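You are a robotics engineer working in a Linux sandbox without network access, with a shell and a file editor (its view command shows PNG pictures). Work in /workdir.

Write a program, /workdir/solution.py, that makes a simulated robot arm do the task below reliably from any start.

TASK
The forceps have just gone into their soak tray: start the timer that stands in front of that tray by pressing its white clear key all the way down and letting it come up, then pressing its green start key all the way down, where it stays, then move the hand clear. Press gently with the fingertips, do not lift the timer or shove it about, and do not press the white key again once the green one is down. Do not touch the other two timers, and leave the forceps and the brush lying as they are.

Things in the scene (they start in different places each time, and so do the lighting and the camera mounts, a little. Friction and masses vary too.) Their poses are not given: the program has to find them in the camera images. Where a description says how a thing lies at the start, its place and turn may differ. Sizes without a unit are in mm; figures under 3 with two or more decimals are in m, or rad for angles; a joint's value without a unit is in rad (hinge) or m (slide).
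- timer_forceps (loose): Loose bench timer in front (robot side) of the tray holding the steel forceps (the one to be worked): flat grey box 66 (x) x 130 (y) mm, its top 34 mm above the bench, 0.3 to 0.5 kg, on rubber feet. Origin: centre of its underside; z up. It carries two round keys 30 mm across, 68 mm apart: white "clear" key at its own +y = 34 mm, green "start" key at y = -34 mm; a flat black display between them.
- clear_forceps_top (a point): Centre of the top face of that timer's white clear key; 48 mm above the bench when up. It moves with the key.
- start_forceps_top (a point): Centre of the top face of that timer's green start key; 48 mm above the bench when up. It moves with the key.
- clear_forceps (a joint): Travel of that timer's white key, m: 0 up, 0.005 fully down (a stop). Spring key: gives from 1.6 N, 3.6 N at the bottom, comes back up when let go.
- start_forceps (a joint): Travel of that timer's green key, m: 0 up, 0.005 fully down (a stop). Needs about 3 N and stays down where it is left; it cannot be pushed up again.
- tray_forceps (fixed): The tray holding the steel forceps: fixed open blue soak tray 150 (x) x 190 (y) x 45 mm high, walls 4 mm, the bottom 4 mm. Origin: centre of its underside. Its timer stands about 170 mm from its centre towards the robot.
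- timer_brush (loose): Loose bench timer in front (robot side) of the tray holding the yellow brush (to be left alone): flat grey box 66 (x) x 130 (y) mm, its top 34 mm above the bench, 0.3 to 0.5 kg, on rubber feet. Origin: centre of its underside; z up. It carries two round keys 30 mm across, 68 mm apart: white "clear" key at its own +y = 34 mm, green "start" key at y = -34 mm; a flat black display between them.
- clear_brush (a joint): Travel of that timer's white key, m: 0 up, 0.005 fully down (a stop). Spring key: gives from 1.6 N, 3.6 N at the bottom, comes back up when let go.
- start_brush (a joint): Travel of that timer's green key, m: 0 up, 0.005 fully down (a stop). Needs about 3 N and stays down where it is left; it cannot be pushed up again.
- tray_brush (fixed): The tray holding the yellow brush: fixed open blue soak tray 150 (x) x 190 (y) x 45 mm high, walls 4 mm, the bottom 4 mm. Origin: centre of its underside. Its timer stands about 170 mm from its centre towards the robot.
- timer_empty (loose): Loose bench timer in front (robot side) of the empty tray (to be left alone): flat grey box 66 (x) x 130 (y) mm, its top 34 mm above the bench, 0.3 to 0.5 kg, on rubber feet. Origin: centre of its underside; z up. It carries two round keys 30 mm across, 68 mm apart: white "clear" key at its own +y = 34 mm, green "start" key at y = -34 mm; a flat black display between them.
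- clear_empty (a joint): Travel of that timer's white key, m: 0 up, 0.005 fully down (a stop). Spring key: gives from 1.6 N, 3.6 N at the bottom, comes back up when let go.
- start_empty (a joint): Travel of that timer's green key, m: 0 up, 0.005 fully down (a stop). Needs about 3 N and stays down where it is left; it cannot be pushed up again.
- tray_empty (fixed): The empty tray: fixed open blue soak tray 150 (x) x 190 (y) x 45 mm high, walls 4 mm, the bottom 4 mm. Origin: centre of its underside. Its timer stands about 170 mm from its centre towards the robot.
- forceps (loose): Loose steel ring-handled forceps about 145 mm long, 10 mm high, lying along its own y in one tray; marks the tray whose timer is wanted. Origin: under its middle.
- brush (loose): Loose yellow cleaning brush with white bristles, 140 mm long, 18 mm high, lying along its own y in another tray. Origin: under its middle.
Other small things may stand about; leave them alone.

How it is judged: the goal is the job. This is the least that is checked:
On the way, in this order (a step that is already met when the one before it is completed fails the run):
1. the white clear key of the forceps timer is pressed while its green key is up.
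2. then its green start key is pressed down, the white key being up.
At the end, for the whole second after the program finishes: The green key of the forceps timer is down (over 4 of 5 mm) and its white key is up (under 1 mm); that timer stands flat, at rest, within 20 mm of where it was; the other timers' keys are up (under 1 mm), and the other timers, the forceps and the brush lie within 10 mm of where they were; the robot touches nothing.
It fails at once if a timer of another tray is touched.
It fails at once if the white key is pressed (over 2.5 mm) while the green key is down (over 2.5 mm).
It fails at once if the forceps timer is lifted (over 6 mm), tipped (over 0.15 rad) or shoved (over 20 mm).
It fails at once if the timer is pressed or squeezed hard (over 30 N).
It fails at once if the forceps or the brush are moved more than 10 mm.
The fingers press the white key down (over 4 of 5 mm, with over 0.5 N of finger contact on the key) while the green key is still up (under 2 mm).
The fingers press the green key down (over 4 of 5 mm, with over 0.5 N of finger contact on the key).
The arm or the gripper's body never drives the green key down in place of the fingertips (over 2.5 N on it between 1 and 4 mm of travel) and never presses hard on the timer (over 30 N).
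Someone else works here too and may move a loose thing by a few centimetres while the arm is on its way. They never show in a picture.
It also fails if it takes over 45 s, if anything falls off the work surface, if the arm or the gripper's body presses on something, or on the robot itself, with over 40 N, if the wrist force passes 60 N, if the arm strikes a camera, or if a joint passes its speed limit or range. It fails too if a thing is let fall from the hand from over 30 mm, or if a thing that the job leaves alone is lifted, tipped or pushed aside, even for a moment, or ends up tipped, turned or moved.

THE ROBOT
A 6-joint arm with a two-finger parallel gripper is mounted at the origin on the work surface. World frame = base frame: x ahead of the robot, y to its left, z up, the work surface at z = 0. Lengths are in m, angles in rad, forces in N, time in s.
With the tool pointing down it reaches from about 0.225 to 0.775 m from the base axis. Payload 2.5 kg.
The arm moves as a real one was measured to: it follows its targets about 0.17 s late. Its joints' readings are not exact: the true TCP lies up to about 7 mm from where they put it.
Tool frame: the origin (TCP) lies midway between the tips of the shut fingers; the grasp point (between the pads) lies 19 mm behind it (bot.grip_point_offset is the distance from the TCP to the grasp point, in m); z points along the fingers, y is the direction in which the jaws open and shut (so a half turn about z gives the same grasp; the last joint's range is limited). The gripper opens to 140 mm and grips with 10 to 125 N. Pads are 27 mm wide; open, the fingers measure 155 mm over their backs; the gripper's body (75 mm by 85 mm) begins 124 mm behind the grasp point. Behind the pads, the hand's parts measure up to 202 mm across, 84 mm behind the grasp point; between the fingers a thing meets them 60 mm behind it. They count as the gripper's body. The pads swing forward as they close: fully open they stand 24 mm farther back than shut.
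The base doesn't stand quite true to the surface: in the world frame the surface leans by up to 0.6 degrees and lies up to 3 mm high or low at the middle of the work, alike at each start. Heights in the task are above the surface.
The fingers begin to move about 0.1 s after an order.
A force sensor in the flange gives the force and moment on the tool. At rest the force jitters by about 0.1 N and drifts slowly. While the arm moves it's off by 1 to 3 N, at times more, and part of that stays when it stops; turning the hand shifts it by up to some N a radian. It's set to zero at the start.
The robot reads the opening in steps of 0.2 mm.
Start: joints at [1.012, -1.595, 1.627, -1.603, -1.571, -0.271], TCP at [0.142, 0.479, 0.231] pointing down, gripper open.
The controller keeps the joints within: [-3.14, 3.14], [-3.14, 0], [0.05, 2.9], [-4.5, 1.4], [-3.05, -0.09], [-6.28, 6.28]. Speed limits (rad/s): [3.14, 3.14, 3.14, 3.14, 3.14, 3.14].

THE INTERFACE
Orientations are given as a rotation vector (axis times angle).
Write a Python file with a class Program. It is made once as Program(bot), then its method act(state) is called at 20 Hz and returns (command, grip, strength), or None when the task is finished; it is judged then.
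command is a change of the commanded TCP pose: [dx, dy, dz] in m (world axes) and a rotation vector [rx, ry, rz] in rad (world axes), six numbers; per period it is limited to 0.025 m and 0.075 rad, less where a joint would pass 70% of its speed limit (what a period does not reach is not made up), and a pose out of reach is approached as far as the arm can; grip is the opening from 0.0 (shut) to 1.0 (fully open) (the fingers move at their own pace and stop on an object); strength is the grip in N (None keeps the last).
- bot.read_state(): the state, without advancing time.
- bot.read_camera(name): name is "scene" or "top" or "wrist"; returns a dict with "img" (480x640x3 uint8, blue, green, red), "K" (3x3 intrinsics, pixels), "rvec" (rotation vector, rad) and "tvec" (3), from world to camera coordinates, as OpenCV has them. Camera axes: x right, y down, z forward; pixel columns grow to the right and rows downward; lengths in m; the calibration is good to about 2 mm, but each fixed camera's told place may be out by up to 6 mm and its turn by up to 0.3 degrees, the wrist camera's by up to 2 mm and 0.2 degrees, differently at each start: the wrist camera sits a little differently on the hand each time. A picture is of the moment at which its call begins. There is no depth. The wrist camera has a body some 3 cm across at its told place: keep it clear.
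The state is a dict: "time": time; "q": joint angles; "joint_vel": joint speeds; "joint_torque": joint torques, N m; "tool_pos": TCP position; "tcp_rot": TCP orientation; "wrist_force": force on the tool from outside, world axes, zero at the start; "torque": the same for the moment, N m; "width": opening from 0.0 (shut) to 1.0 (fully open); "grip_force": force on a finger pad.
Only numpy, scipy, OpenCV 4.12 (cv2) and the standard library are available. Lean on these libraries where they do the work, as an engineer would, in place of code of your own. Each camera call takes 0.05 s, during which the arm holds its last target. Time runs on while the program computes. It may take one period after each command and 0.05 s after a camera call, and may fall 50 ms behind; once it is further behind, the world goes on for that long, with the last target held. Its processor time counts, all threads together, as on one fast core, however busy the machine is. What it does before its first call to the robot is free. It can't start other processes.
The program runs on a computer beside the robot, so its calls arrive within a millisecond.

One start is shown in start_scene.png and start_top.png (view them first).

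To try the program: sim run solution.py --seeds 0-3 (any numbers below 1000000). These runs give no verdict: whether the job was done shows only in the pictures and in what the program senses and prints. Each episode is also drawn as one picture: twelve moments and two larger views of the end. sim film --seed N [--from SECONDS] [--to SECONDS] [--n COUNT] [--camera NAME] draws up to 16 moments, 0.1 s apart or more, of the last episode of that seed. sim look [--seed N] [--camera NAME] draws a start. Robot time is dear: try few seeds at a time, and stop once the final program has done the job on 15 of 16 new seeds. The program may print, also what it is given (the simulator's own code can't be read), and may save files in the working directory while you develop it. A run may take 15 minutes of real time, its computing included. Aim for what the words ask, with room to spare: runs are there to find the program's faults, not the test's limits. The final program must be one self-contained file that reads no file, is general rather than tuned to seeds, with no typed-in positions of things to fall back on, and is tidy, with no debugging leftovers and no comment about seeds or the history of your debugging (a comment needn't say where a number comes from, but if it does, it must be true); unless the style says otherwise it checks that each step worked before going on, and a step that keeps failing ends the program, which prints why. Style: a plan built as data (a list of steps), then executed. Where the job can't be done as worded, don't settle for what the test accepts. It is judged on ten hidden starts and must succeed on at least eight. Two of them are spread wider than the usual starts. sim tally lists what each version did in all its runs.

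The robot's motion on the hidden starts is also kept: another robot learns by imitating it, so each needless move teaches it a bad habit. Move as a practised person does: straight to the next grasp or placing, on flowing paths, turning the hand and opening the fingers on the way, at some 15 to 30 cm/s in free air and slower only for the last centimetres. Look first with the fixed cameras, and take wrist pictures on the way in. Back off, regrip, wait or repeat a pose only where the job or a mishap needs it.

View /workdir/start_scene.png

View /workdir/start_top.png

```bash
cd /workdir; ls -la; sim --help; sim run --help; sim look --help; nproc
```

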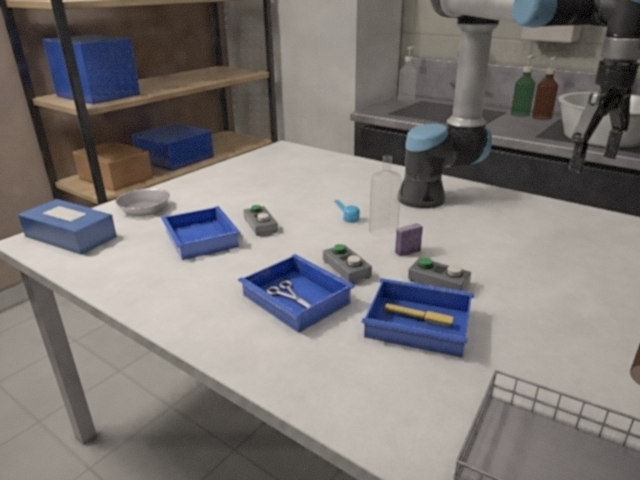

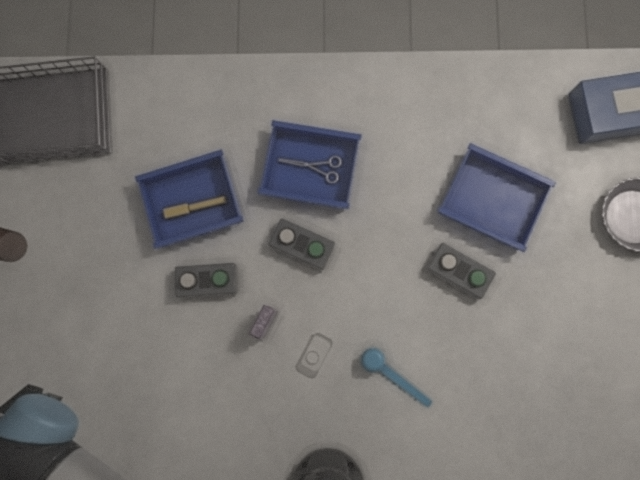

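```text
total 756
drwxr-xr-x  3 agent agent   4096 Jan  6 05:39 .
drwxr-xr-x 23 root  root    4096 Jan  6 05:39 ..
drwxr-xr-x  2 agent agent   4096 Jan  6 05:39 pics
-rw-r--r--  1 agent agent 388022 Jan  1  1970 start_scene.png
-rw-r--r--  1 agent agent 368761 Jan  1  1970 start_top.png
usage: sim [-h] {run,look,film,tally} ...

positional arguments:
  {run,look,film,tally}

options:
  -h, --help            show this help message and exit
usage: sim run [-h] [--seeds SEEDS] [--film] program

positional arguments:
  program

options:
  -h, --help     show this help message and exit
  --seeds SEEDS
  --film
usage: sim look [-h] [--seed SEED] [--camera CAMERA]

options:
  -h, --help       show this help message and exit
  --seed SEED
  --camera CAMERA
4
```

```bash
cd /workdir; ls pics; sim tally; for s in 1 2 3; do time sim look --seed $s --camera top; done; sim look --seed 1 --camera wrist; sim look --seed 1; ls pics; python3 -c "import cv2,scipy;print(cv2.__version__,scipy.__version__)"
```

```text
no runs yet
picture: /workdir/pics/look_1.png
picture: /workdir/pics/look_2.png
picture: /workdir/pics/look_3.png
picture: /workdir/pics/look_4.png
picture: /workdir/pics/look_5.png
look_1.png
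look_2.png
look_3.png
look_4.png
look_5.png
4.12.0 1.16.1

real	0m1.734s
user	0m0.026s
sys	0m0.000s

real	0m1.533s
user	0m0.022s
sys	0m0.004s

real	0m1.634s
user	0m0.021s
sys	0m0.007s
```

```bash
cd /workdir; for s in 4 5 6 7 8 9 10 11 12; do sim look --seed $s --camera top; done; python3 -c "
import cv2,numpy as np
im=[cv2.imread(f'pics/look_{i}.png') for i in [1,2,3,6,7,8,9,10,11,12,13,14]]
print(im[0].shape)
cv2.imwrite('m.png',np.vstack([np.hstack(im[i:i+3]) for i in range(0,12,3)]))"
```

View /workdir/m.png

View /workdir/pics/look_4.png

```text
picture: /workdir/pics/look_6.png
picture: /workdir/pics/look_7.png
picture: /workdir/pics/look_8.png
picture: /workdir/pics/look_9.png
picture: /workdir/pics/look_10.png
picture: /workdir/pics/look_11.png
picture: /workdir/pics/look_12.png
picture: /workdir/pics/look_13.png
picture: /workdir/pics/look_14.png
(480, 640, 3)
```

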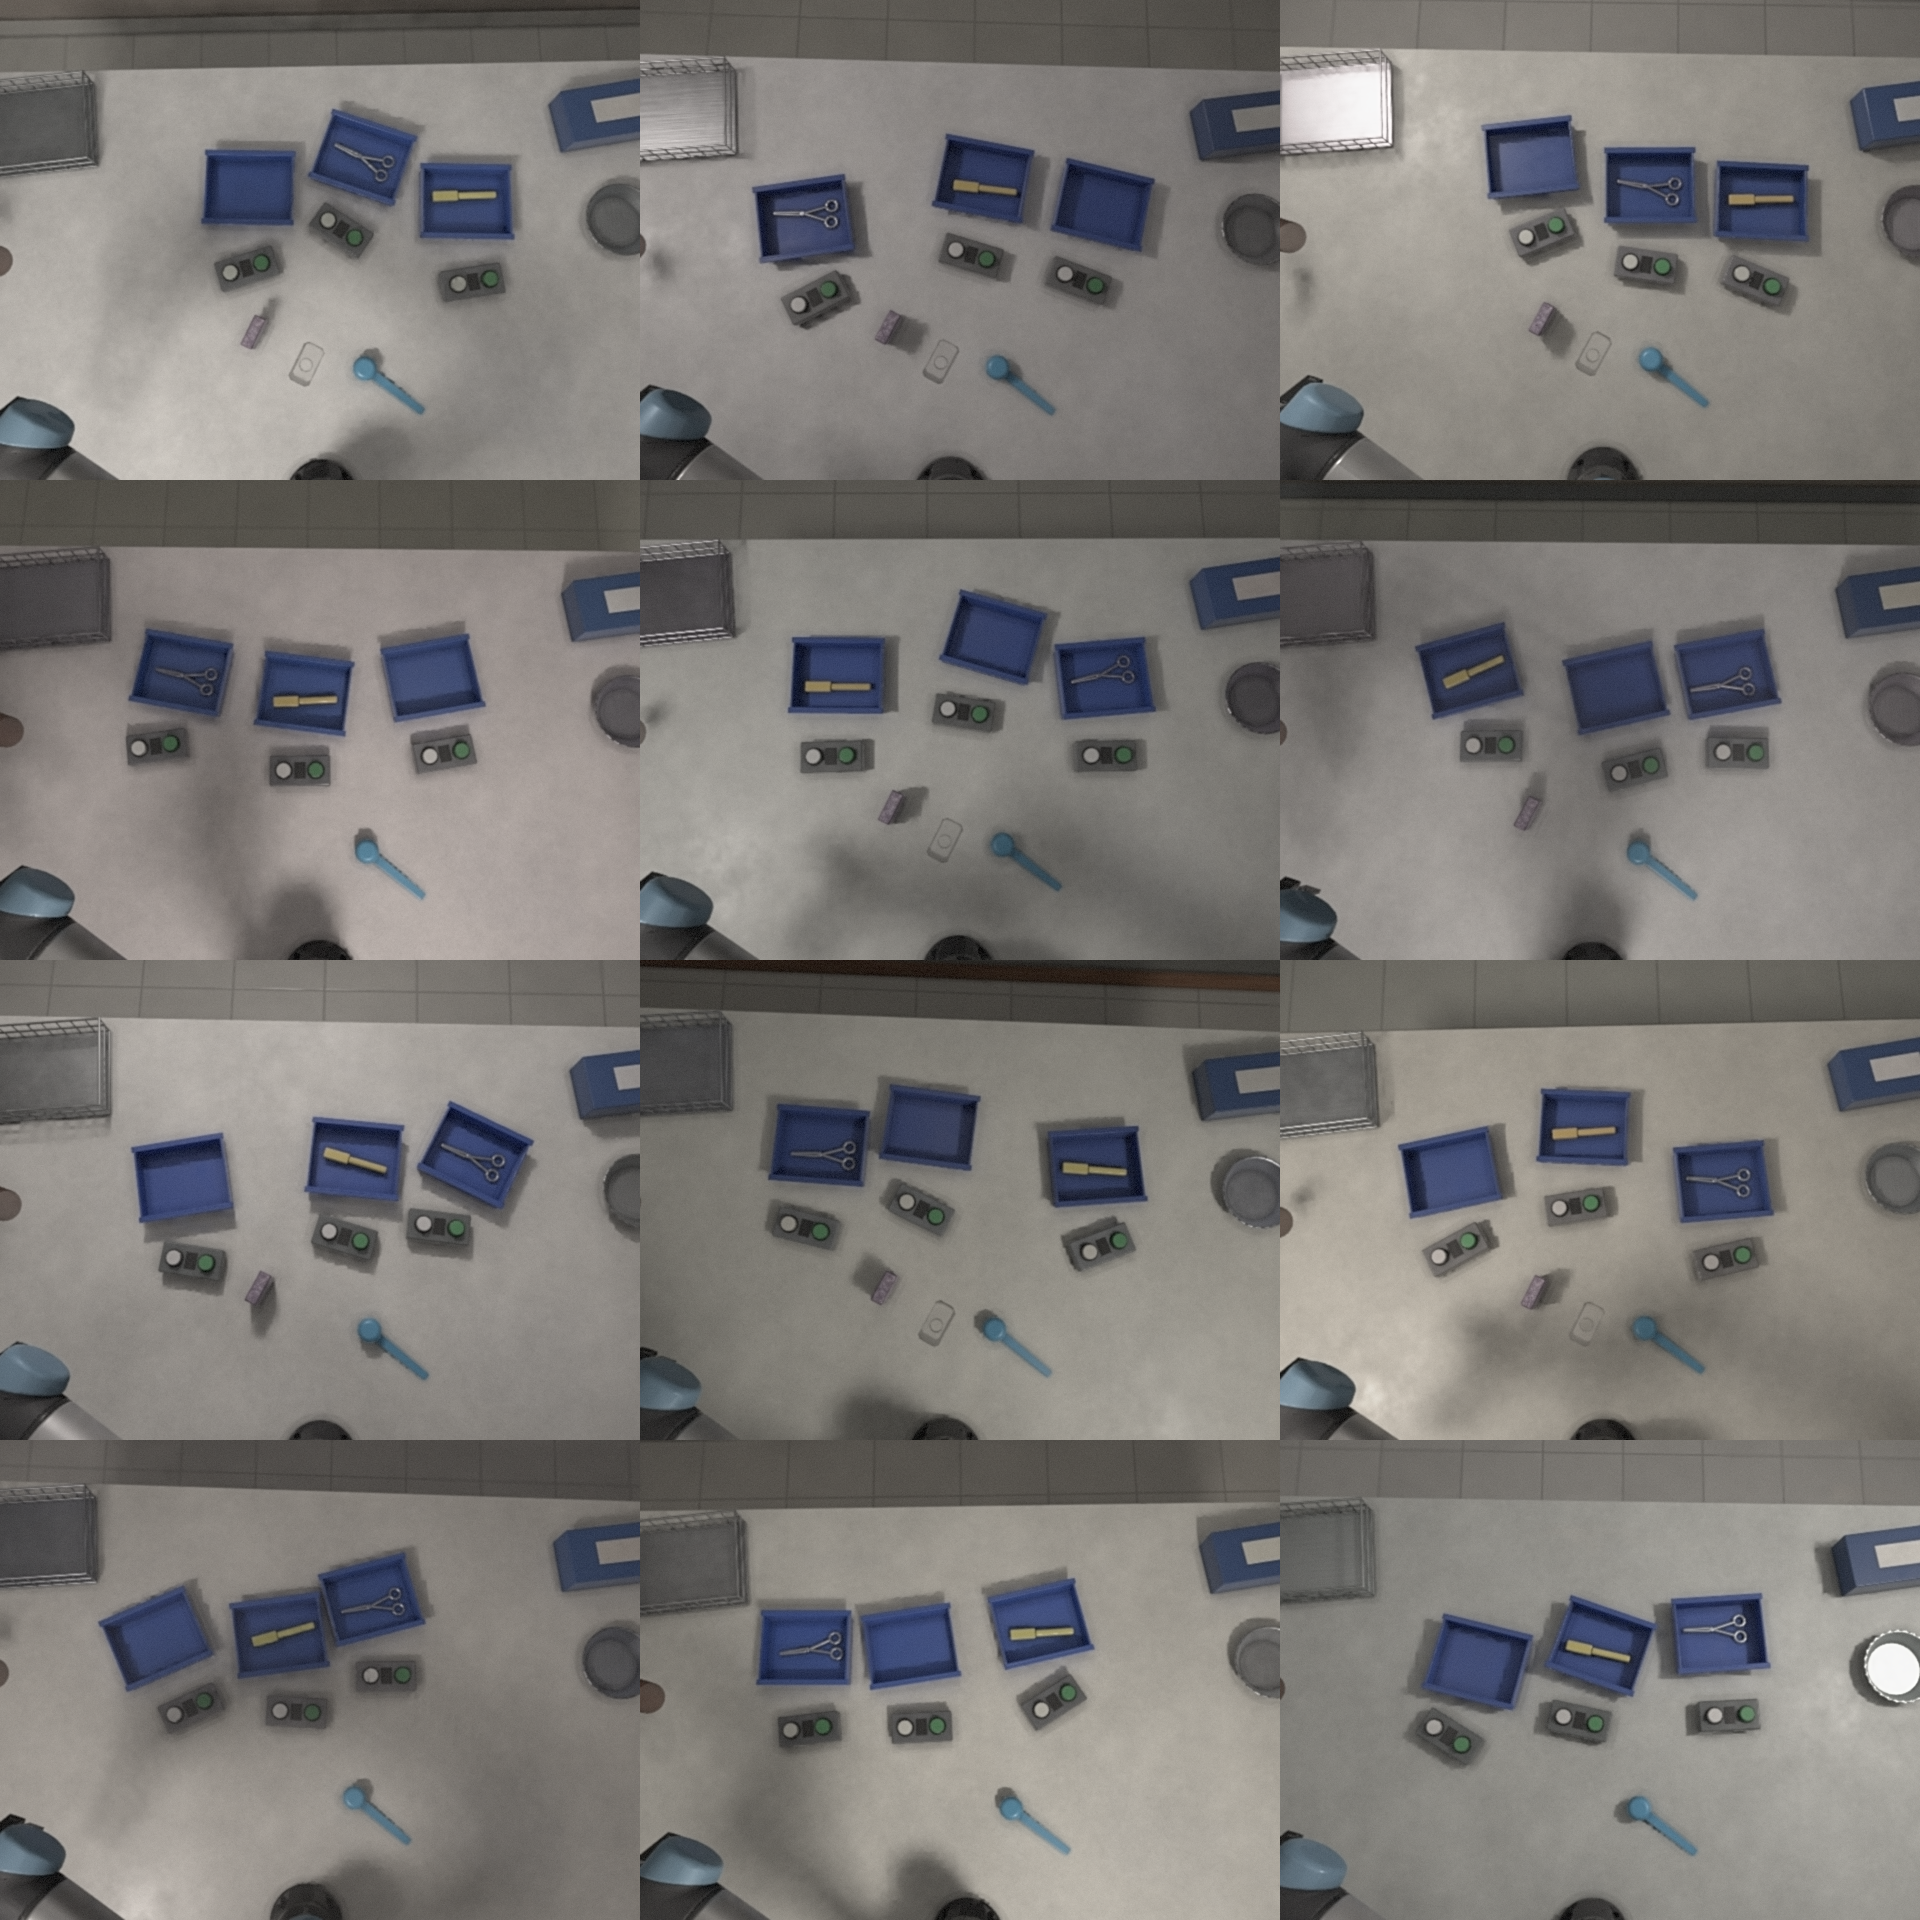

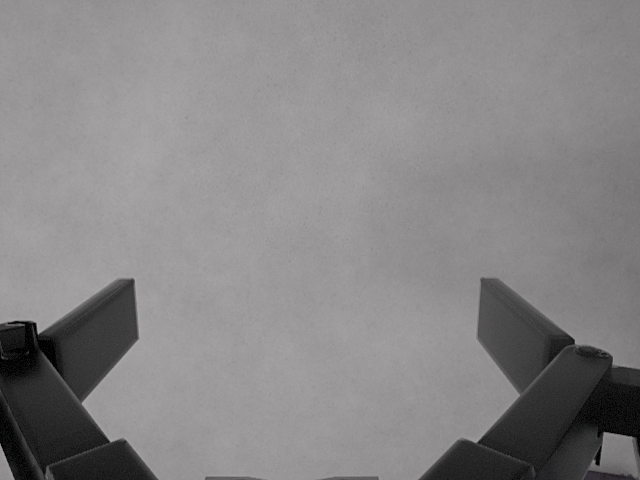

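```bash
cd /workdir; mkdir -p data; cat > probe.py <<'E'
import numpy as np, pickle, cv2, zlib
from scipy.spatial.transform import Rotation as R
class Program:
    def __init__(s,bot): s.bot=bot
    def act(s,st):
        d={n:s.bot.read_camera(n) for n in("top","scene","wrist")}
        d['st']=st
        k=zlib.crc32(d['top']['img'].tobytes())
        pickle.dump(d,open(f'data/s_{k}.pkl','wb'))
        np.set_printoptions(precision=4,suppress=True)
        print(k)
        for n in("top","scene","wrist"):
            c=d[n];Rc=R.from_rotvec(np.ravel(c['rvec'])).as_matrix();p=-Rc.T@np.ravel(c['tvec'])
            print(n,np.array(c['K'])[0],p,Rc[2])
        Rt=R.from_rotvec(st['tcp_rot']).as_matrix()
        print(Rt.T@(p-st['tool_pos']),Rt.T@Rc.T,Rt,st)
        return None
E
sim run probe.py --seeds 0-3; ls data
```

```text
seed 0: ran (1.45 s)
  peaks (forces smoothed over 0.04 s; joint_speed as a share of its limit): {'wrist_N': 0.02, 'joint_speed': 0.0}
  printed:
    1458695522
    top [557.6582   0.     322.319 ] [ 0.3331 -0.0138  1.1849] [ 0.159  -0.0035 -0.9873]
    scene [505.0616   0.     323.5102] [1.3681 0.6322 0.6476] [-0.706  -0.5152 -0.4859]
    wrist [509.2399   0.     319.3545] [0.1644 0.5449 0.4552] [-0.058  -0.2    -0.9781]
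    [ 0.0691  0.003  -0.224 ] [[-0.0005 -0.9781 -0.2083]
     [ 1.     -0.0008  0.0012]
     [-0.0013 -0.2083  0.9781]] [[ 0.2838  0.9589 -0.    ]
     [ 0.9589 -0.2838 -0.    ]
     [-0.      0.     -1.    ]] {'time': 0.0, 'q': array([ 1.0117, -1.5945,  1.6272, -1.6035, -1.5708, -0.2713]), 'joint_vel': array([ 0.0009, -0.0005, -0.002 , -0.0004, -0.0016, -0.    ]), 'joint_torque': array([ -0.2583, -22.5023, -23.692 ,  -2.6497,  -0.0152,   0.0086]), 'tool_pos': array([0.1419, 0.4794, 0.2312]), 'tcp_rot': array([ 2.517 ,  1.8799, -0.    ]), 'wrist_force': array([0., 0., 0.]), 'torque': array([-0.0001, -0.0007,  0.0004]), 'grip_force': 0.0, 'width': 1.0003499999999999}
seed 1: ran (1.45 s)
  peaks (forces smoothed over 0.04 s; joint_speed as a share of its limit): {'wrist_N': 0.02, 'joint_speed': 0.0}
  printed:
    3307468125
    top [557.6582   0.     322.319 ] [ 0.3158 -0.0032  1.2061] [ 0.1674  0.0002 -0.9859]
    scene [505.0616   0.     323.5102] [1.3705 0.6108 0.6092] [-0.7236 -0.5033 -0.4724]
    wrist [509.2399   0.     319.3545] [0.1644 0.5449 0.4552] [-0.058  -0.2    -0.9781]
    [ 0.0691  0.003  -0.224 ] [[-0.0005 -0.9781 -0.2083]
     [ 1.     -0.0008  0.0012]
     [-0.0013 -0.2083  0.9781]] [[ 0.2838  0.9589  0.    ]
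     [ 0.9589 -0.2838  0.    ]
     [ 0.      0.     -1.    ]] {'time': 0.0, 'q': array([ 1.0117, -1.5945,  1.6272, -1.6035, -1.5708, -0.2713]), 'joint_vel': array([-0.0003,  0.0004, -0.0018,  0.0003,  0.0018,  0.0015]), 'joint_torque': array([ -0.2536, -22.5307, -23.6813,  -2.6465,   0.0087,   0.0201]), 'tool_pos': array([0.1419, 0.4794, 0.2312]), 'tcp_rot': array([-2.517 , -1.8799, -0.    ]), 'wrist_force': array([0., 0., 0.]), 'torque': array([0.0083, 0.0055, 0.0031]), 'grip_force': 0.0, 'width': 1.0003499999999999}
seed 2: ran (1.45 s)
  peaks (forces smoothed over 0.04 s; joint_speed as a share of its limit): {'wrist_N': 0.02, 'joint_speed': 0.0}
  printed:
    1749069332
    top [557.6582   0.     322.319 ] [0.3272 0.0137 1.2113] [ 0.1629 -0.0251 -0.9863]
    scene [505.0616   0.     323.5102] [1.3873 0.6383 0.6332] [-0.7028 -0.5277 -0.477 ]
    wrist [509.2399   0.     319.3545] [0.1644 0.5449 0.4552] [-0.058  -0.2    -0.9781]
    [ 0.0691  0.003  -0.2241] [[-0.0005 -0.9781 -0.2082]
     [ 1.     -0.0008  0.0012]
     [-0.0013 -0.2082  0.9781]] [[ 0.2838  0.9589  0.    ]
     [ 0.9589 -0.2838 -0.    ]
     [-0.      0.     -1.    ]] {'time': 0.0, 'q': array([ 1.0117, -1.5945,  1.6272, -1.6035, -1.5708, -0.2713]), 'joint_vel': array([-0.0005, -0.0007,  0.0009,  0.001 ,  0.001 , -0.0014]), 'joint_torque': array([ -0.2582, -22.5498, -23.6929,  -2.6502,  -0.0133,  -0.0157]), 'tool_pos': array([0.1419, 0.4794, 0.2312]), 'tcp_rot': array([ 2.517 ,  1.8799, -0.    ]), 'wrist_force': array([0., 0., 0.]), 'torque': array([-0.0001,  0.0012,  0.0009]), 'grip_force': 0.0, 'width': 1.0003499999999999}
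seed 3: ran (1.45 s)
  peaks (forces smoothed over 0.04 s; joint_speed as a share of its limit): {'wrist_N': 0.02, 'joint_speed': 0.0}
  printed:
    577438391
    top [557.6582   0.     322.319 ] [ 0.3403 -0.0031  1.2121] [ 0.1328  0.0096 -0.9911]
    scene [505.0616   0.     323.5102] [1.3865 0.6229 0.6344] [-0.7074 -0.5186 -0.4802]
    wrist [509.2399   0.     319.3545] [0.1644 0.5449 0.4552] [-0.058  -0.2    -0.9781]
    [ 0.0691  0.003  -0.224 ] [[-0.0005 -0.9781 -0.2083]
     [ 1.     -0.0008  0.0012]
     [-0.0013 -0.2083  0.9781]] [[ 0.2838  0.9589 -0.    ]
     [ 0.9589 -0.2838  0.    ]
     [ 0.     -0.     -1.    ]] {'time': 0.0, 'q': array([ 1.0117, -1.5945,  1.6272, -1.6035, -1.5708, -0.2713]), 'joint_vel': array([-0.0008,  0.001 , -0.    ,  0.0014, -0.0005, -0.0009]), 'joint_torque': array([ -0.2764, -22.5819, -23.6978,  -2.6259,  -0.003 ,  -0.0032]), 'tool_pos': array([0.1419, 0.4795, 0.2312]), 'tcp_rot': array([-2.517 , -1.8799,  0.    ]), 'wrist_force': array([0., 0., 0.]), 'torque': array([-0.0065,  0.001 ,  0.005 ]), 'grip_force': 0.0, 'width': 1.0003499999999999}
4 run
s_1458695522.pkl
s_1749069332.pkl
s_3307468125.pkl
s_577438391.pkl
```

```bash
cd /workdir; cat > vis.py <<'E'
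import cv2
import numpy as np
from scipy.optimize import linear_sum_assignment
from scipy.spatial.transform import Rotation

KEY_HEIGHT = 0.048
KEY_RADIUS = 0.015
KEY_SPACING = 0.068
KEY_TRAVEL = 0.005
TRAY_SIZE = np.array([0.150, 0.190])
TRAY_HEIGHT = 0.045
TRAY_CONTENT_HEIGHT = 0.010
TRAY_TO_TIMER = 0.170
REACH = 0.775


class Failure(Exception):
    """A step did not work; the message says why."""


def heading(angle):
    return np.array([np.cos(angle), np.sin(angle)])


class View:
    """One calibrated picture."""

    def __init__(self, shot):
        self.img = shot["img"]
        self.K = np.asarray(shot["K"], float)
        self.R = Rotation.from_rotvec(np.ravel(shot["rvec"])).as_matrix()
        self.t = np.ravel(shot["tvec"])
        self.eye = -self.R.T @ self.t


class Chart:
    """A picture redrawn to scale on a level plane: columns run along `yaw`, rows across it."""

    def __init__(self, view, centre, z, size, step, yaw=0.0):
        self.step = step
        shape = np.round(np.asarray(size) / step).astype(int)
        self.axes = step * np.column_stack([heading(yaw), heading(yaw + np.pi / 2)])
        self.origin = np.asarray(centre) - self.axes @ (shape - 1) / 2
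        to_camera = view.R @ np.vstack([np.column_stack([self.axes, self.origin]), [0, 0, z]])
        to_camera[:, 2] += view.t
        self.img = cv2.warpPerspective(view.img, view.K @ to_camera, tuple(map(int, shape)),
                                       flags=cv2.INTER_LINEAR | cv2.WARP_INVERSE_MAP).astype(np.float32)

    def place(self, pixel):
        return self.origin + self.axes @ pixel


def find_timers(chart):
    """Every pair of keys on a chart at key height, as (white xy, green xy)."""
    b, g, r = cv2.split(cv2.GaussianBlur(chart.img, (0, 0), 1.0))
    radius = KEY_RADIUS / chart.step
    green = (g - np.maximum(r, b)) / (g + 10) > 0.12
    _, _, stats, centres = cv2.connectedComponentsWithStats(green.astype(np.uint8))

    span = np.arange(-int(1.5 * radius), int(1.5 * radius) + 1)
    spoke = np.hypot(*np.meshgrid(span, span)) / radius
    disc, ring = spoke < 0.9, (spoke > 1.1) & (spoke < 1.5)
    contrast = cv2.filter2D(np.log(np.minimum(r, b) + 10), -1, disc / disc.sum() - ring / ring.sum())
    rows, cols = np.indices(green.shape)

    timers = []
    for area, centre in zip(stats[1:, cv2.CC_STAT_AREA], centres[1:]):
        if not 0.4 < area / (np.pi * radius ** 2) < 2.2:
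            continue
        gap = np.hypot(cols - centre[0], rows - centre[1]) * chart.step
        _, best, _, white = cv2.minMaxLoc(contrast, (abs(gap - KEY_SPACING) < 0.008).astype(np.uint8))
        if best > 0.2:
            timers.append(np.array([chart.place(white), chart.place(centre)]))
        DBG.append((round(area / (np.pi * radius ** 2),2),round(best,2)))
    return timers
DBG=[]

def find_trays(chart):
    """The blue rectangles of a tray's size on a chart at rim height, as (centre xy, yaw)."""
    b, g, r = cv2.split(chart.img)
    blue = ((b - np.maximum(g, r)) / (b + 10) > 0.15).astype(np.uint8)
    outlines, _ = cv2.findContours(blue, cv2.RETR_EXTERNAL, cv2.CHAIN_APPROX_SIMPLE)
    filled = cv2.drawContours(blue, outlines, -1, 1, cv2.FILLED).astype(np.float32)

    half = int(0.14 / chart.step)
    grid = np.dstack(np.meshgrid(*2 * [np.arange(-half, half + 1)])) * chart.step
    yaws = np.radians(np.arange(-90, 90, 6))
    fits = []
    for yaw in yaws:
        outside = np.maximum(abs(grid @ heading(yaw)) - TRAY_SIZE[0] / 2,
                             abs(grid @ heading(yaw + np.pi / 2)) - TRAY_SIZE[1] / 2)
        body, border = outside < 0, (outside > 0.004) & (outside < 0.014)
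        fits.append(cv2.filter2D(filled, -1, body / body.sum() - 0.5 * border / border.sum()))
    fit, best_yaw = np.max(fits, axis=0), yaws[np.argmax(fits, axis=0)]

    trays = []
    while True:
        _, best, _, pixel = cv2.minMaxLoc(fit)
        if best < 0.75:
            return trays
        trays.append((chart.place(pixel), best_yaw[pixel[::-1]]))
        DBG.append(round(best,2))
        cv2.circle(fit, pixel, half, 0, cv2.FILLED)


def tray_contents(view, centre, yaw):
    """Areas (m^2) of yellow and of thin colourless parts on a tray's floor."""
    chart = Chart(view, centre, TRAY_CONTENT_HEIGHT, TRAY_SIZE - 0.04, 0.002, yaw)
    b, g, r = cv2.split(cv2.GaussianBlur(chart.img, (0, 0), 0.7))
    warmth = (r + g) / (2 * b + 20)
    thin = cv2.morphologyEx(warmth, cv2.MORPH_TOPHAT, np.ones((9, 9), np.uint8))
    return np.sum(warmth > 1.15) * chart.step ** 2, np.sum(thin > 0.15) * chart.step ** 2


def find_forceps_timer(view):
    """The keys (white xy, green xy) of the timer in front of the tray with the forceps."""
    bench = dict(centre=(0.7 * REACH, 0.0), size=(1.1 * REACH, 2 * REACH))
    timers = find_timers(Chart(view, z=KEY_HEIGHT, step=0.002, **bench))
    trays = find_trays(Chart(view, z=TRAY_HEIGHT, step=0.005, **bench))
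    gaps = np.array([[np.linalg.norm(centre - TRAY_TO_TIMER * heading(yaw) - keys.mean(axis=0))
                      for keys in timers] for centre, yaw in trays])
    pairs = [(trays[i], timers[j]) for i, j in zip(*linear_sum_assignment(gaps)) if gaps[i, j] < 0.12]
    DBG.append(gaps[linear_sum_assignment(gaps)].round(3))
    c=np.array([tray_contents(view, *tray) for tray, _ in pairs])
    DBG.append((c*1e6).round().tolist())
    yellow, steel = c.T
    steel[np.argmax(yellow)] = 0
    return pairs[np.argmax(steel)][1]
E
for s in $(seq 13 60); do sim look --seed $s --camera top >/dev/null; done
cat > t1.py <<'E'
import vis,pickle,glob,cv2,time,numpy as np
from vis import *
ds=[pickle.load(open(f,'rb')) for f in sorted(glob.glob('data/s_*'))]
shots=[d['top'] for d in ds]+[dict(ds[0]['top'],img=cv2.imread(f'pics/look_{i}.png')) for i in range(6,63)]
for i,s in enumerate(shots):
    vis.DBG.clear();t=time.process_time();k=find_forceps_timer(View(s));print(i,round(time.process_time()-t,2),k.mean(0).round(2),str(vis.DBG).replace('np.float64',''))
d=ds[0]
def P(n): v=View(d[n]);return v.K@np.c_[v.R,v.t]
for a,b in [((312,357),(387,156)),((263,322),(409,227))]:
  X=cv2.triangulatePoints(P('top'),P('scene'),np.array(a,float),np.array(b,float));print((X[:3]/X[3]).ravel())
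E
python3 t1.py
```

```text
0 0.14 [ 0.45 -0.26] [((1.3), 0.67), ((1.3), 0.74), ((1.27), 0.67), 0.89, 0.88, 0.86, array([0.014, 0.013, 0.022]), [[2000.0, 1824.0], [0.0, 1916.0], [0.0, 0.0]]]
1 0.13 [0.4  0.29] [((1.32), 0.72), ((1.26), 0.68), ((1.22), 0.66), 0.89, 0.88, 0.87, array([0.017, 0.008, 0.006]), [[0.0, 0.0], [1684.0, 1820.0], [0.0, 1960.0]]]
2 0.13 [ 0.54 -0.04] [((1.31), 0.58), ((1.27), 0.6), ((1.27), 0.59), 0.88, 0.87, 0.86, array([0.023, 0.012, 0.005]), [[1868.0, 1760.0], [0.0, 0.0], [0.0, 1796.0]]]
3 0.12 [ 0.46 -0.08] [((1.39), 0.64), ((1.36), 0.67), ((1.29), 0.64), 0.89, 0.88, 0.87, array([0.016, 0.006, 0.025]), [[0.0, 0.0], [1872.0, 1764.0], [0.0, 1952.0]]]
4 0.12 [0.47 0.33] [((1.21), 0.69), ((1.14), 0.67), ((1.24), 0.69), 0.95, 0.93, 0.93, array([0.018, 0.015, 0.013]), [[0.0, 1044.0], [0.0, 0.0], [1752.0, 1828.0]]]
5 0.12 [ 0.45 -0.31] [((1.41), 0.72), ((1.39), 0.69), ((1.27), 0.7), 0.94, 0.89, 0.87, array([0.017, 0.009, 0.011]), [[0.0, 1376.0], [0.0, 0.0], [1608.0, 1756.0]]]
6 0.13 [ 0.45 -0.3 ] [((1.09), 0.57), ((0.93), 0.47), ((1.11), 0.56), 0.91, 0.91, 0.9, array([0.004, 0.015, 0.005]), [[0.0, 0.0], [0.0, 1224.0], [1612.0, 1548.0]]]
7 0.13 [ 0.47 -0.26] [((1.39), 0.75), ((1.33), 0.7), ((1.35), 0.71), 0.9, 0.89, 0.86, array([0.009, 0.003, 0.007]), [[1656.0, 1872.0], [0.0, 0.0], [0.0, 2096.0]]]
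8 0.13 [0.47 0.31] [((1.31), 0.66), ((1.37), 0.6), ((1.49), 0.63), 0.91, 0.91, 0.91, array([0.008, 0.008, 0.008]), [[1820.0, 1924.0], [0.0, 0.0], [0.0, 2160.0]]]
9 0.13 [ 0.4  -0.27] [((1.24), 0.64), ((1.29), 0.61), ((1.18), 0.6), 0.96, 0.95, 0.92, array([0.025, 0.018, 0.017]), [[0.0, 0.0], [0.0, 1812.0], [1828.0, 1736.0]]]
10 0.12 [ 0.53 -0.15] [((1.08), 0.61), ((0.8), 0.53), ((0.81), 0.49), 0.89, 0.88, 0.88, array([0.019, 0.007, 0.01 ]), [[1476.0, 1788.0], [0.0, 1452.0], [0.0, 0.0]]]
11 0.13 [0.43 0.3 ] [((1.31), 0.71), ((1.31), 0.69), ((1.33), 0.65), 0.93, 0.92, 0.92, array([0.011, 0.012, 0.007]), [[1748.0, 1804.0], [0.0, 1848.0], [0.0, 0.0]]]
12 0.13 [ 0.45 -0.28] [((1.23), 0.75), ((1.36), 0.7), ((1.39), 0.69), 0.92, 0.89, 0.88, array([0.003, 0.011, 0.025]), [[0.0, 2204.0], [1836.0, 1820.0], [0.0, 0.0]]]
13 0.13 [ 0.52 -0.21] [((1.06), 0.61), ((1.0), 0.56), ((0.8), 0.51), 0.92, 0.9, 0.9, array([0.018, 0.028, 0.004]), [[1340.0, 1696.0], [0.0, 0.0], [0.0, 1196.0]]]
14 0.12 [0.5  0.04] [((1.21), 0.63), ((1.35), 0.67), ((1.32), 0.64), 0.9, 0.86, 0.86, array([0.014, 0.013, 0.006]), [[1640.0, 1340.0], [0.0, 0.0], [0.0, 1696.0]]]
15 0.13 [0.42 0.29] [((0.8), 0.55), ((0.81), 0.57), ((0.93), 0.57), 0.92, 0.92, 0.87, array([0.015, 0.002, 0.018]), [[0.0, 944.0], [1388.0, 1172.0], [0.0, 0.0]]]
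16 0.13 [ 0.38 -0.33] [((0.91), 0.66), ((1.19), 0.67), ((1.28), 0.67), 0.97, 0.94, 0.94, array([0.005, 0.017, 0.006]), [[0.0, 0.0], [0.0, 1952.0], [1688.0, 1648.0]]]
17 0.13 [0.51 0.23] [((1.24), 0.58), ((1.14), 0.53), ((1.16), 0.52), 0.92, 0.9, 0.87, array([0.017, 0.005, 0.022]), [[1612.0, 1540.0], [0.0, 0.0], [0.0, 1284.0]]]
18 0.12 [0.45 0.32] [((1.34), 0.64), ((1.21), 0.57), ((1.35), 0.64), 0.94, 0.9, 0.88, array([0.015, 0.004, 0.018]), [[0.0, 2004.0], [1868.0, 1560.0], [0.0, 0.0]]]
19 0.13 [ 0.45 -0.07] [((0.66), 0.66), ((1.04), 0.65), ((0.95), 0.61), 0.94, 0.9, 0.9, array([0.006, 0.006, 0.023]), [[0.0, 0.0], [0.0, 1540.0], [1608.0, 1532.0]]]
20 0.12 [0.41 0.31] [((0.78), 0.52), ((1.28), 0.7), ((1.39), 0.69), 0.91, 0.89, 0.89, array([0.01 , 0.014, 0.009]), [[1296.0, 1500.0], [0.0, 1928.0], [0.0, 0.0]]]
21 0.13 [ 0.43 -0.26] [((1.18), 0.66), ((0.91), 0.55), ((0.84), 0.53), 0.91, 0.87, 0.83, array([0.015, 0.009, 0.026]), [[0.0, 1712.0], [0.0, 0.0], [1596.0, 1324.0]]]
22 0.13 [ 0.37 -0.28] [((1.4), 0.76), ((1.28), 0.71), ((1.28), 0.71), 0.88, 0.87, 0.86, array([0.007, 0.02 , 0.015]), [[1660.0, 1696.0], [0.0, 0.0], [0.0, 1996.0]]]
23 0.13 [0.44 0.32] [((1.2), 0.69), ((1.1), 0.6), ((1.13), 0.6), 0.92, 0.92, 0.9, array([0.006, 0.009, 0.008]), [[1564.0, 1408.0], [0.0, 0.0], [0.0, 1432.0]]]
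24 0.13 [0.51 0.15] [((1.18), 0.58), ((1.23), 0.64), ((1.17), 0.6), 0.92, 0.89, 0.88, array([0.005, 0.019, 0.003]), [[0.0, 0.0], [0.0, 2148.0], [1812.0, 1740.0]]]
25 0.13 [ 0.42 -0.21] [((0.93), 0.56), ((0.91), 0.53), ((0.78), 0.51), 0.93, 0.91, 0.89, array([0.014, 0.006, 0.016]), [[0.0, 1464.0], [0.0, 0.0], [1660.0, 1524.0]]]
26 0.13 [0.45 0.  ] [((1.02), 0.61), ((1.0), 0.56), ((1.1), 0.62), 0.93, 0.91, 0.9, array([0.014, 0.012, 0.005]), [[0.0, 0.0], [1812.0, 1560.0], [0.0, 1652.0]]]
27 0.13 [0.52 0.11] [((1.21), 0.66), ((1.12), 0.6), ((1.12), 0.59), 0.9, 0.89, 0.88, array([0.014, 0.005, 0.011]), [[0.0, 0.0], [1588.0, 1836.0], [0.0, 2280.0]]]
28 0.13 [ 0.43 -0.01] [((1.25), 0.63), ((1.21), 0.63), ((1.12), 0.59), 0.92, 0.91, 0.9, array([0.016, 0.008, 0.013]), [[0.0, 0.0], [1800.0, 1460.0], [0.0, 1936.0]]]
29 0.13 [0.47 0.21] [((1.3), 0.71), ((1.3), 0.71), ((1.23), 0.65), 0.9, 0.87, 0.86, array([0.01 , 0.021, 0.015]), [[0.0, 1736.0], [2016.0, 1832.0], [0.0, 0.0]]]
30 0.12 [ 0.46 -0.31] [((0.91), 0.67), ((1.01), 0.64), ((0.76), 0.56), 0.93, 0.91, 0.88, array([0.009, 0.01 , 0.005]), [[1600.0, 1572.0], [0.0, 0.0], [0.0, 1844.0]]]
31 0.12 [ 0.44 -0.27] [((1.16), 0.75), ((1.1), 0.67), ((1.17), 0.68), 0.92, 0.9, 0.9, array([0.013, 0.033, 0.012]), [[0.0, 2064.0], [1732.0, 1692.0], [0.0, 0.0]]]
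32 0.13 [0.43 0.28] [((1.45), 0.63), ((1.31), 0.63), ((1.08), 0.44), 0.93, 0.89, 0.87, array([0.008, 0.009, 0.006]), [[0.0, 1648.0], [1956.0, 1968.0], [0.0, 0.0]]]
33 0.12 [ 0.4  -0.36] [((1.4), 0.73), ((1.43), 0.73), ((1.38), 0.64), 0.88, 0.86, 0.86, array([0.017, 0.004, 0.015]), [[0.0, 0.0], [1972.0, 1748.0], [0.0, 1492.0]]]
34 0.13 [0.43 0.31] [((0.83), 0.59), ((0.89), 0.59), ((0.91), 0.58), 0.92, 0.91, 0.91, array([0.005, 0.005, 0.009]), [[1260.0, 1340.0], [0.0, 0.0], [0.0, 840.0]]]
35 0.12 [ 0.46 -0.35] [((1.0), 0.56), ((0.83), 0.53), ((0.76), 0.5), 0.88, 0.87, 0.86, array([0.006, 0.023, 0.011]), [[1448.0, 1420.0], [0.0, 1260.0], [0.0, 0.0]]]
36 0.12 [ 0.48 -0.  ] [((0.98), 0.6), ((0.94), 0.61), ((1.09), 0.61), 0.89, 0.87, 0.86, array([0.018, 0.019, 0.011]), [[0.0, 0.0], [0.0, 1596.0], [1588.0, 1640.0]]]
37 0.12 [0.39 0.28] [((1.34), 0.74), ((1.28), 0.73), ((1.22), 0.68), 0.93, 0.92, 0.9, array([0.016, 0.009, 0.024]), [[0.0, 1664.0], [0.0, 0.0], [1664.0, 1720.0]]]
38 0.13 [0.49 0.16] [((1.08), 0.6), ((1.07), 0.58), ((1.16), 0.59), 0.9, 0.9, 0.88, array([0.01 , 0.004, 0.009]), [[1720.0, 1588.0], [0.0, 0.0], [0.0, 1280.0]]]
39 0.13 [ 0.5  -0.09] [((0.97), 0.66), ((1.04), 0.67), ((1.19), 0.67), 0.97, 0.92, 0.87, array([0.007, 0.017, 0.002]), [[0.0, 0.0], [1676.0, 1772.0], [0.0, 1640.0]]]
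40 0.13 [ 0.44 -0.08] [((0.9), 0.59), ((0.97), 0.61), ((0.8), 0.57), 0.95, 0.94, 0.93, array([0.005, 0.009, 0.01 ]), [[0.0, 0.0], [1656.0, 1692.0], [0.0, 1276.0]]]
41 0.13 [ 0.48 -0.22] [((0.93), 0.66), ((0.97), 0.61), ((1.18), 0.68), 0.9, 0.87, 0.85, array([0.004, 0.018, 0.008]), [[0.0, 572.0], [1716.0, 1664.0], [0.0, 0.0]]]
42 0.12 [0.53 0.23] [((1.08), 0.62), ((1.11), 0.6), ((1.15), 0.59), 0.9, 0.87, 0.86, array([0.019, 0.01 , 0.014]), [[0.0, 0.0], [1536.0, 1504.0], [0.0, 1544.0]]]
43 0.12 [ 0.44 -0.04] [((1.27), 0.59), ((1.31), 0.59), ((1.27), 0.58), 0.88, 0.86, 0.84, array([0.014, 0.016, 0.011]), [[1816.0, 2000.0], [0.0, 1716.0], [0.0, 0.0]]]
44 0.12 [ 0.48 -0.11] [((1.26), 0.63), ((1.19), 0.65), ((1.09), 0.58), 0.91, 0.9, 0.9, array([0.016, 0.01 , 0.017]), [[1968.0, 1088.0], [0.0, 0.0], [0.0, 2144.0]]]
45 0.12 [ 0.42 -0.38] [((1.35), 0.64), ((1.27), 0.63), ((1.31), 0.63), 0.92, 0.89, 0.87, array([0.02 , 0.025, 0.005]), [[0.0, 0.0], [1924.0, 1812.0], [0.0, 1544.0]]]
46 0.14 [0.49 0.29] [((1.05), 0.64), ((1.29), 0.64), ((1.38), 0.7), 0.89, 0.89, 0.88, array([0.018, 0.013, 0.03 ]), [[0.0, 1756.0], [1512.0, 1676.0], [0.0, 0.0]]]
47 0.13 [ 0.56 -0.02] [((1.38), 0.66), ((1.34), 0.66), ((1.27), 0.64), 0.88, 0.86, 0.85, array([0.006, 0.025, 0.019]), [[0.0, 0.0], [1880.0, 1748.0], [0.0, 1856.0]]]
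48 0.13 [0.52 0.16] [((1.31), 0.69), ((1.31), 0.68), ((1.32), 0.67), 0.9, 0.89, 0.89, array([0.005, 0.01 , 0.01 ]), [[0.0, 2052.0], [0.0, 0.0], [1824.0, 1620.0]]]
49 0.13 [ 0.45 -0.08] [((1.17), 0.61), ((1.04), 0.6), ((0.98), 0.59), 0.93, 0.9, 0.88, array([0.012, 0.024, 0.025]), [[1444.0, 1444.0], [0.0, 1908.0], [0.0, 0.0]]]
50 0.13 [ 0.44 -0.32] [((1.18), 0.68), ((1.15), 0.64), ((1.22), 0.62), 0.87, 0.87, 0.86, array([0.016, 0.024, 0.005]), [[1960.0, 1488.0], [0.0, 2448.0], [0.0, 0.0]]]
51 0.13 [0.41 0.22] [((1.09), 0.57), ((1.02), 0.56), ((1.11), 0.63), 0.9, 0.9, 0.89, array([0.007, 0.004, 0.029]), [[0.0, 0.0], [0.0, 1928.0], [1592.0, 1756.0]]]
52 0.13 [0.47 0.03] [((1.22), 0.76), ((1.3), 0.75), ((1.32), 0.71), 0.93, 0.92, 0.91, array([0.011, 0.019, 0.007]), [[1796.0, 1820.0], [0.0, 1888.0], [0.0, 0.0]]]
53 0.13 [0.4 0.2] [((1.11), 0.68), ((1.25), 0.67), ((1.27), 0.66), 0.89, 0.87, 0.86, array([0.011, 0.016, 0.015]), [[0.0, 1112.0], [0.0, 0.0], [1640.0, 1824.0]]]
54 0.12 [0.43 0.05] [((0.89), 0.55), ((0.97), 0.6), ((1.1), 0.64), 0.9, 0.89, 0.87, array([0.01 , 0.011, 0.014]), [[0.0, 0.0], [0.0, 1388.0], [1808.0, 1944.0]]]
55 0.12 [ 0.41 -0.32] [((1.28), 0.6), ((1.24), 0.58), ((1.22), 0.57), 0.92, 0.92, 0.9, array([0.023, 0.028, 0.016]), [[0.0, 0.0], [1636.0, 1788.0], [0.0, 1988.0]]]
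56 0.13 [ 0.43 -0.26] [((1.19), 0.67), ((1.18), 0.65), ((1.22), 0.64), 0.91, 0.91, 0.91, array([0.015, 0.005, 0.005]), [[0.0, 1560.0], [0.0, 0.0], [1704.0, 1560.0]]]
57 0.13 [0.43 0.16] [((1.23), 0.6), ((1.19), 0.59), ((1.23), 0.63), 0.92, 0.91, 0.88, array([0.008, 0.013, 0.008]), [[1656.0, 1700.0], [0.0, 1876.0], [0.0, 0.0]]]
58 0.12 [0.5  0.14] [((1.1), 0.61), ((1.03), 0.57), ((1.09), 0.56), 0.93, 0.91, 0.91, array([0.02 , 0.014, 0.016]), [[0.0, 0.0], [0.0, 1200.0], [1616.0, 1316.0]]]
59 0.12 [ 0.46 -0.08] [((1.23), 0.67), ((1.19), 0.61), ((1.17), 0.66), 0.89, 0.89, 0.88, array([0.009, 0.005, 0.009]), [[0.0, 0.0], [1276.0, 1304.0], [0.0, 1752.0]]]
60 0.13 [0.46 0.05] [((0.85), 0.56), ((0.85), 0.49), ((0.88), 0.49), 0.93, 0.92, 0.92, array([0.016, 0.005, 0.005]), [[0.0, 0.0], [0.0, 256.0], [1292.0, 1596.0]]]
[0.28600345 0.01540915 0.21859348]
[0.34666199 0.11938914 0.07175671]
```

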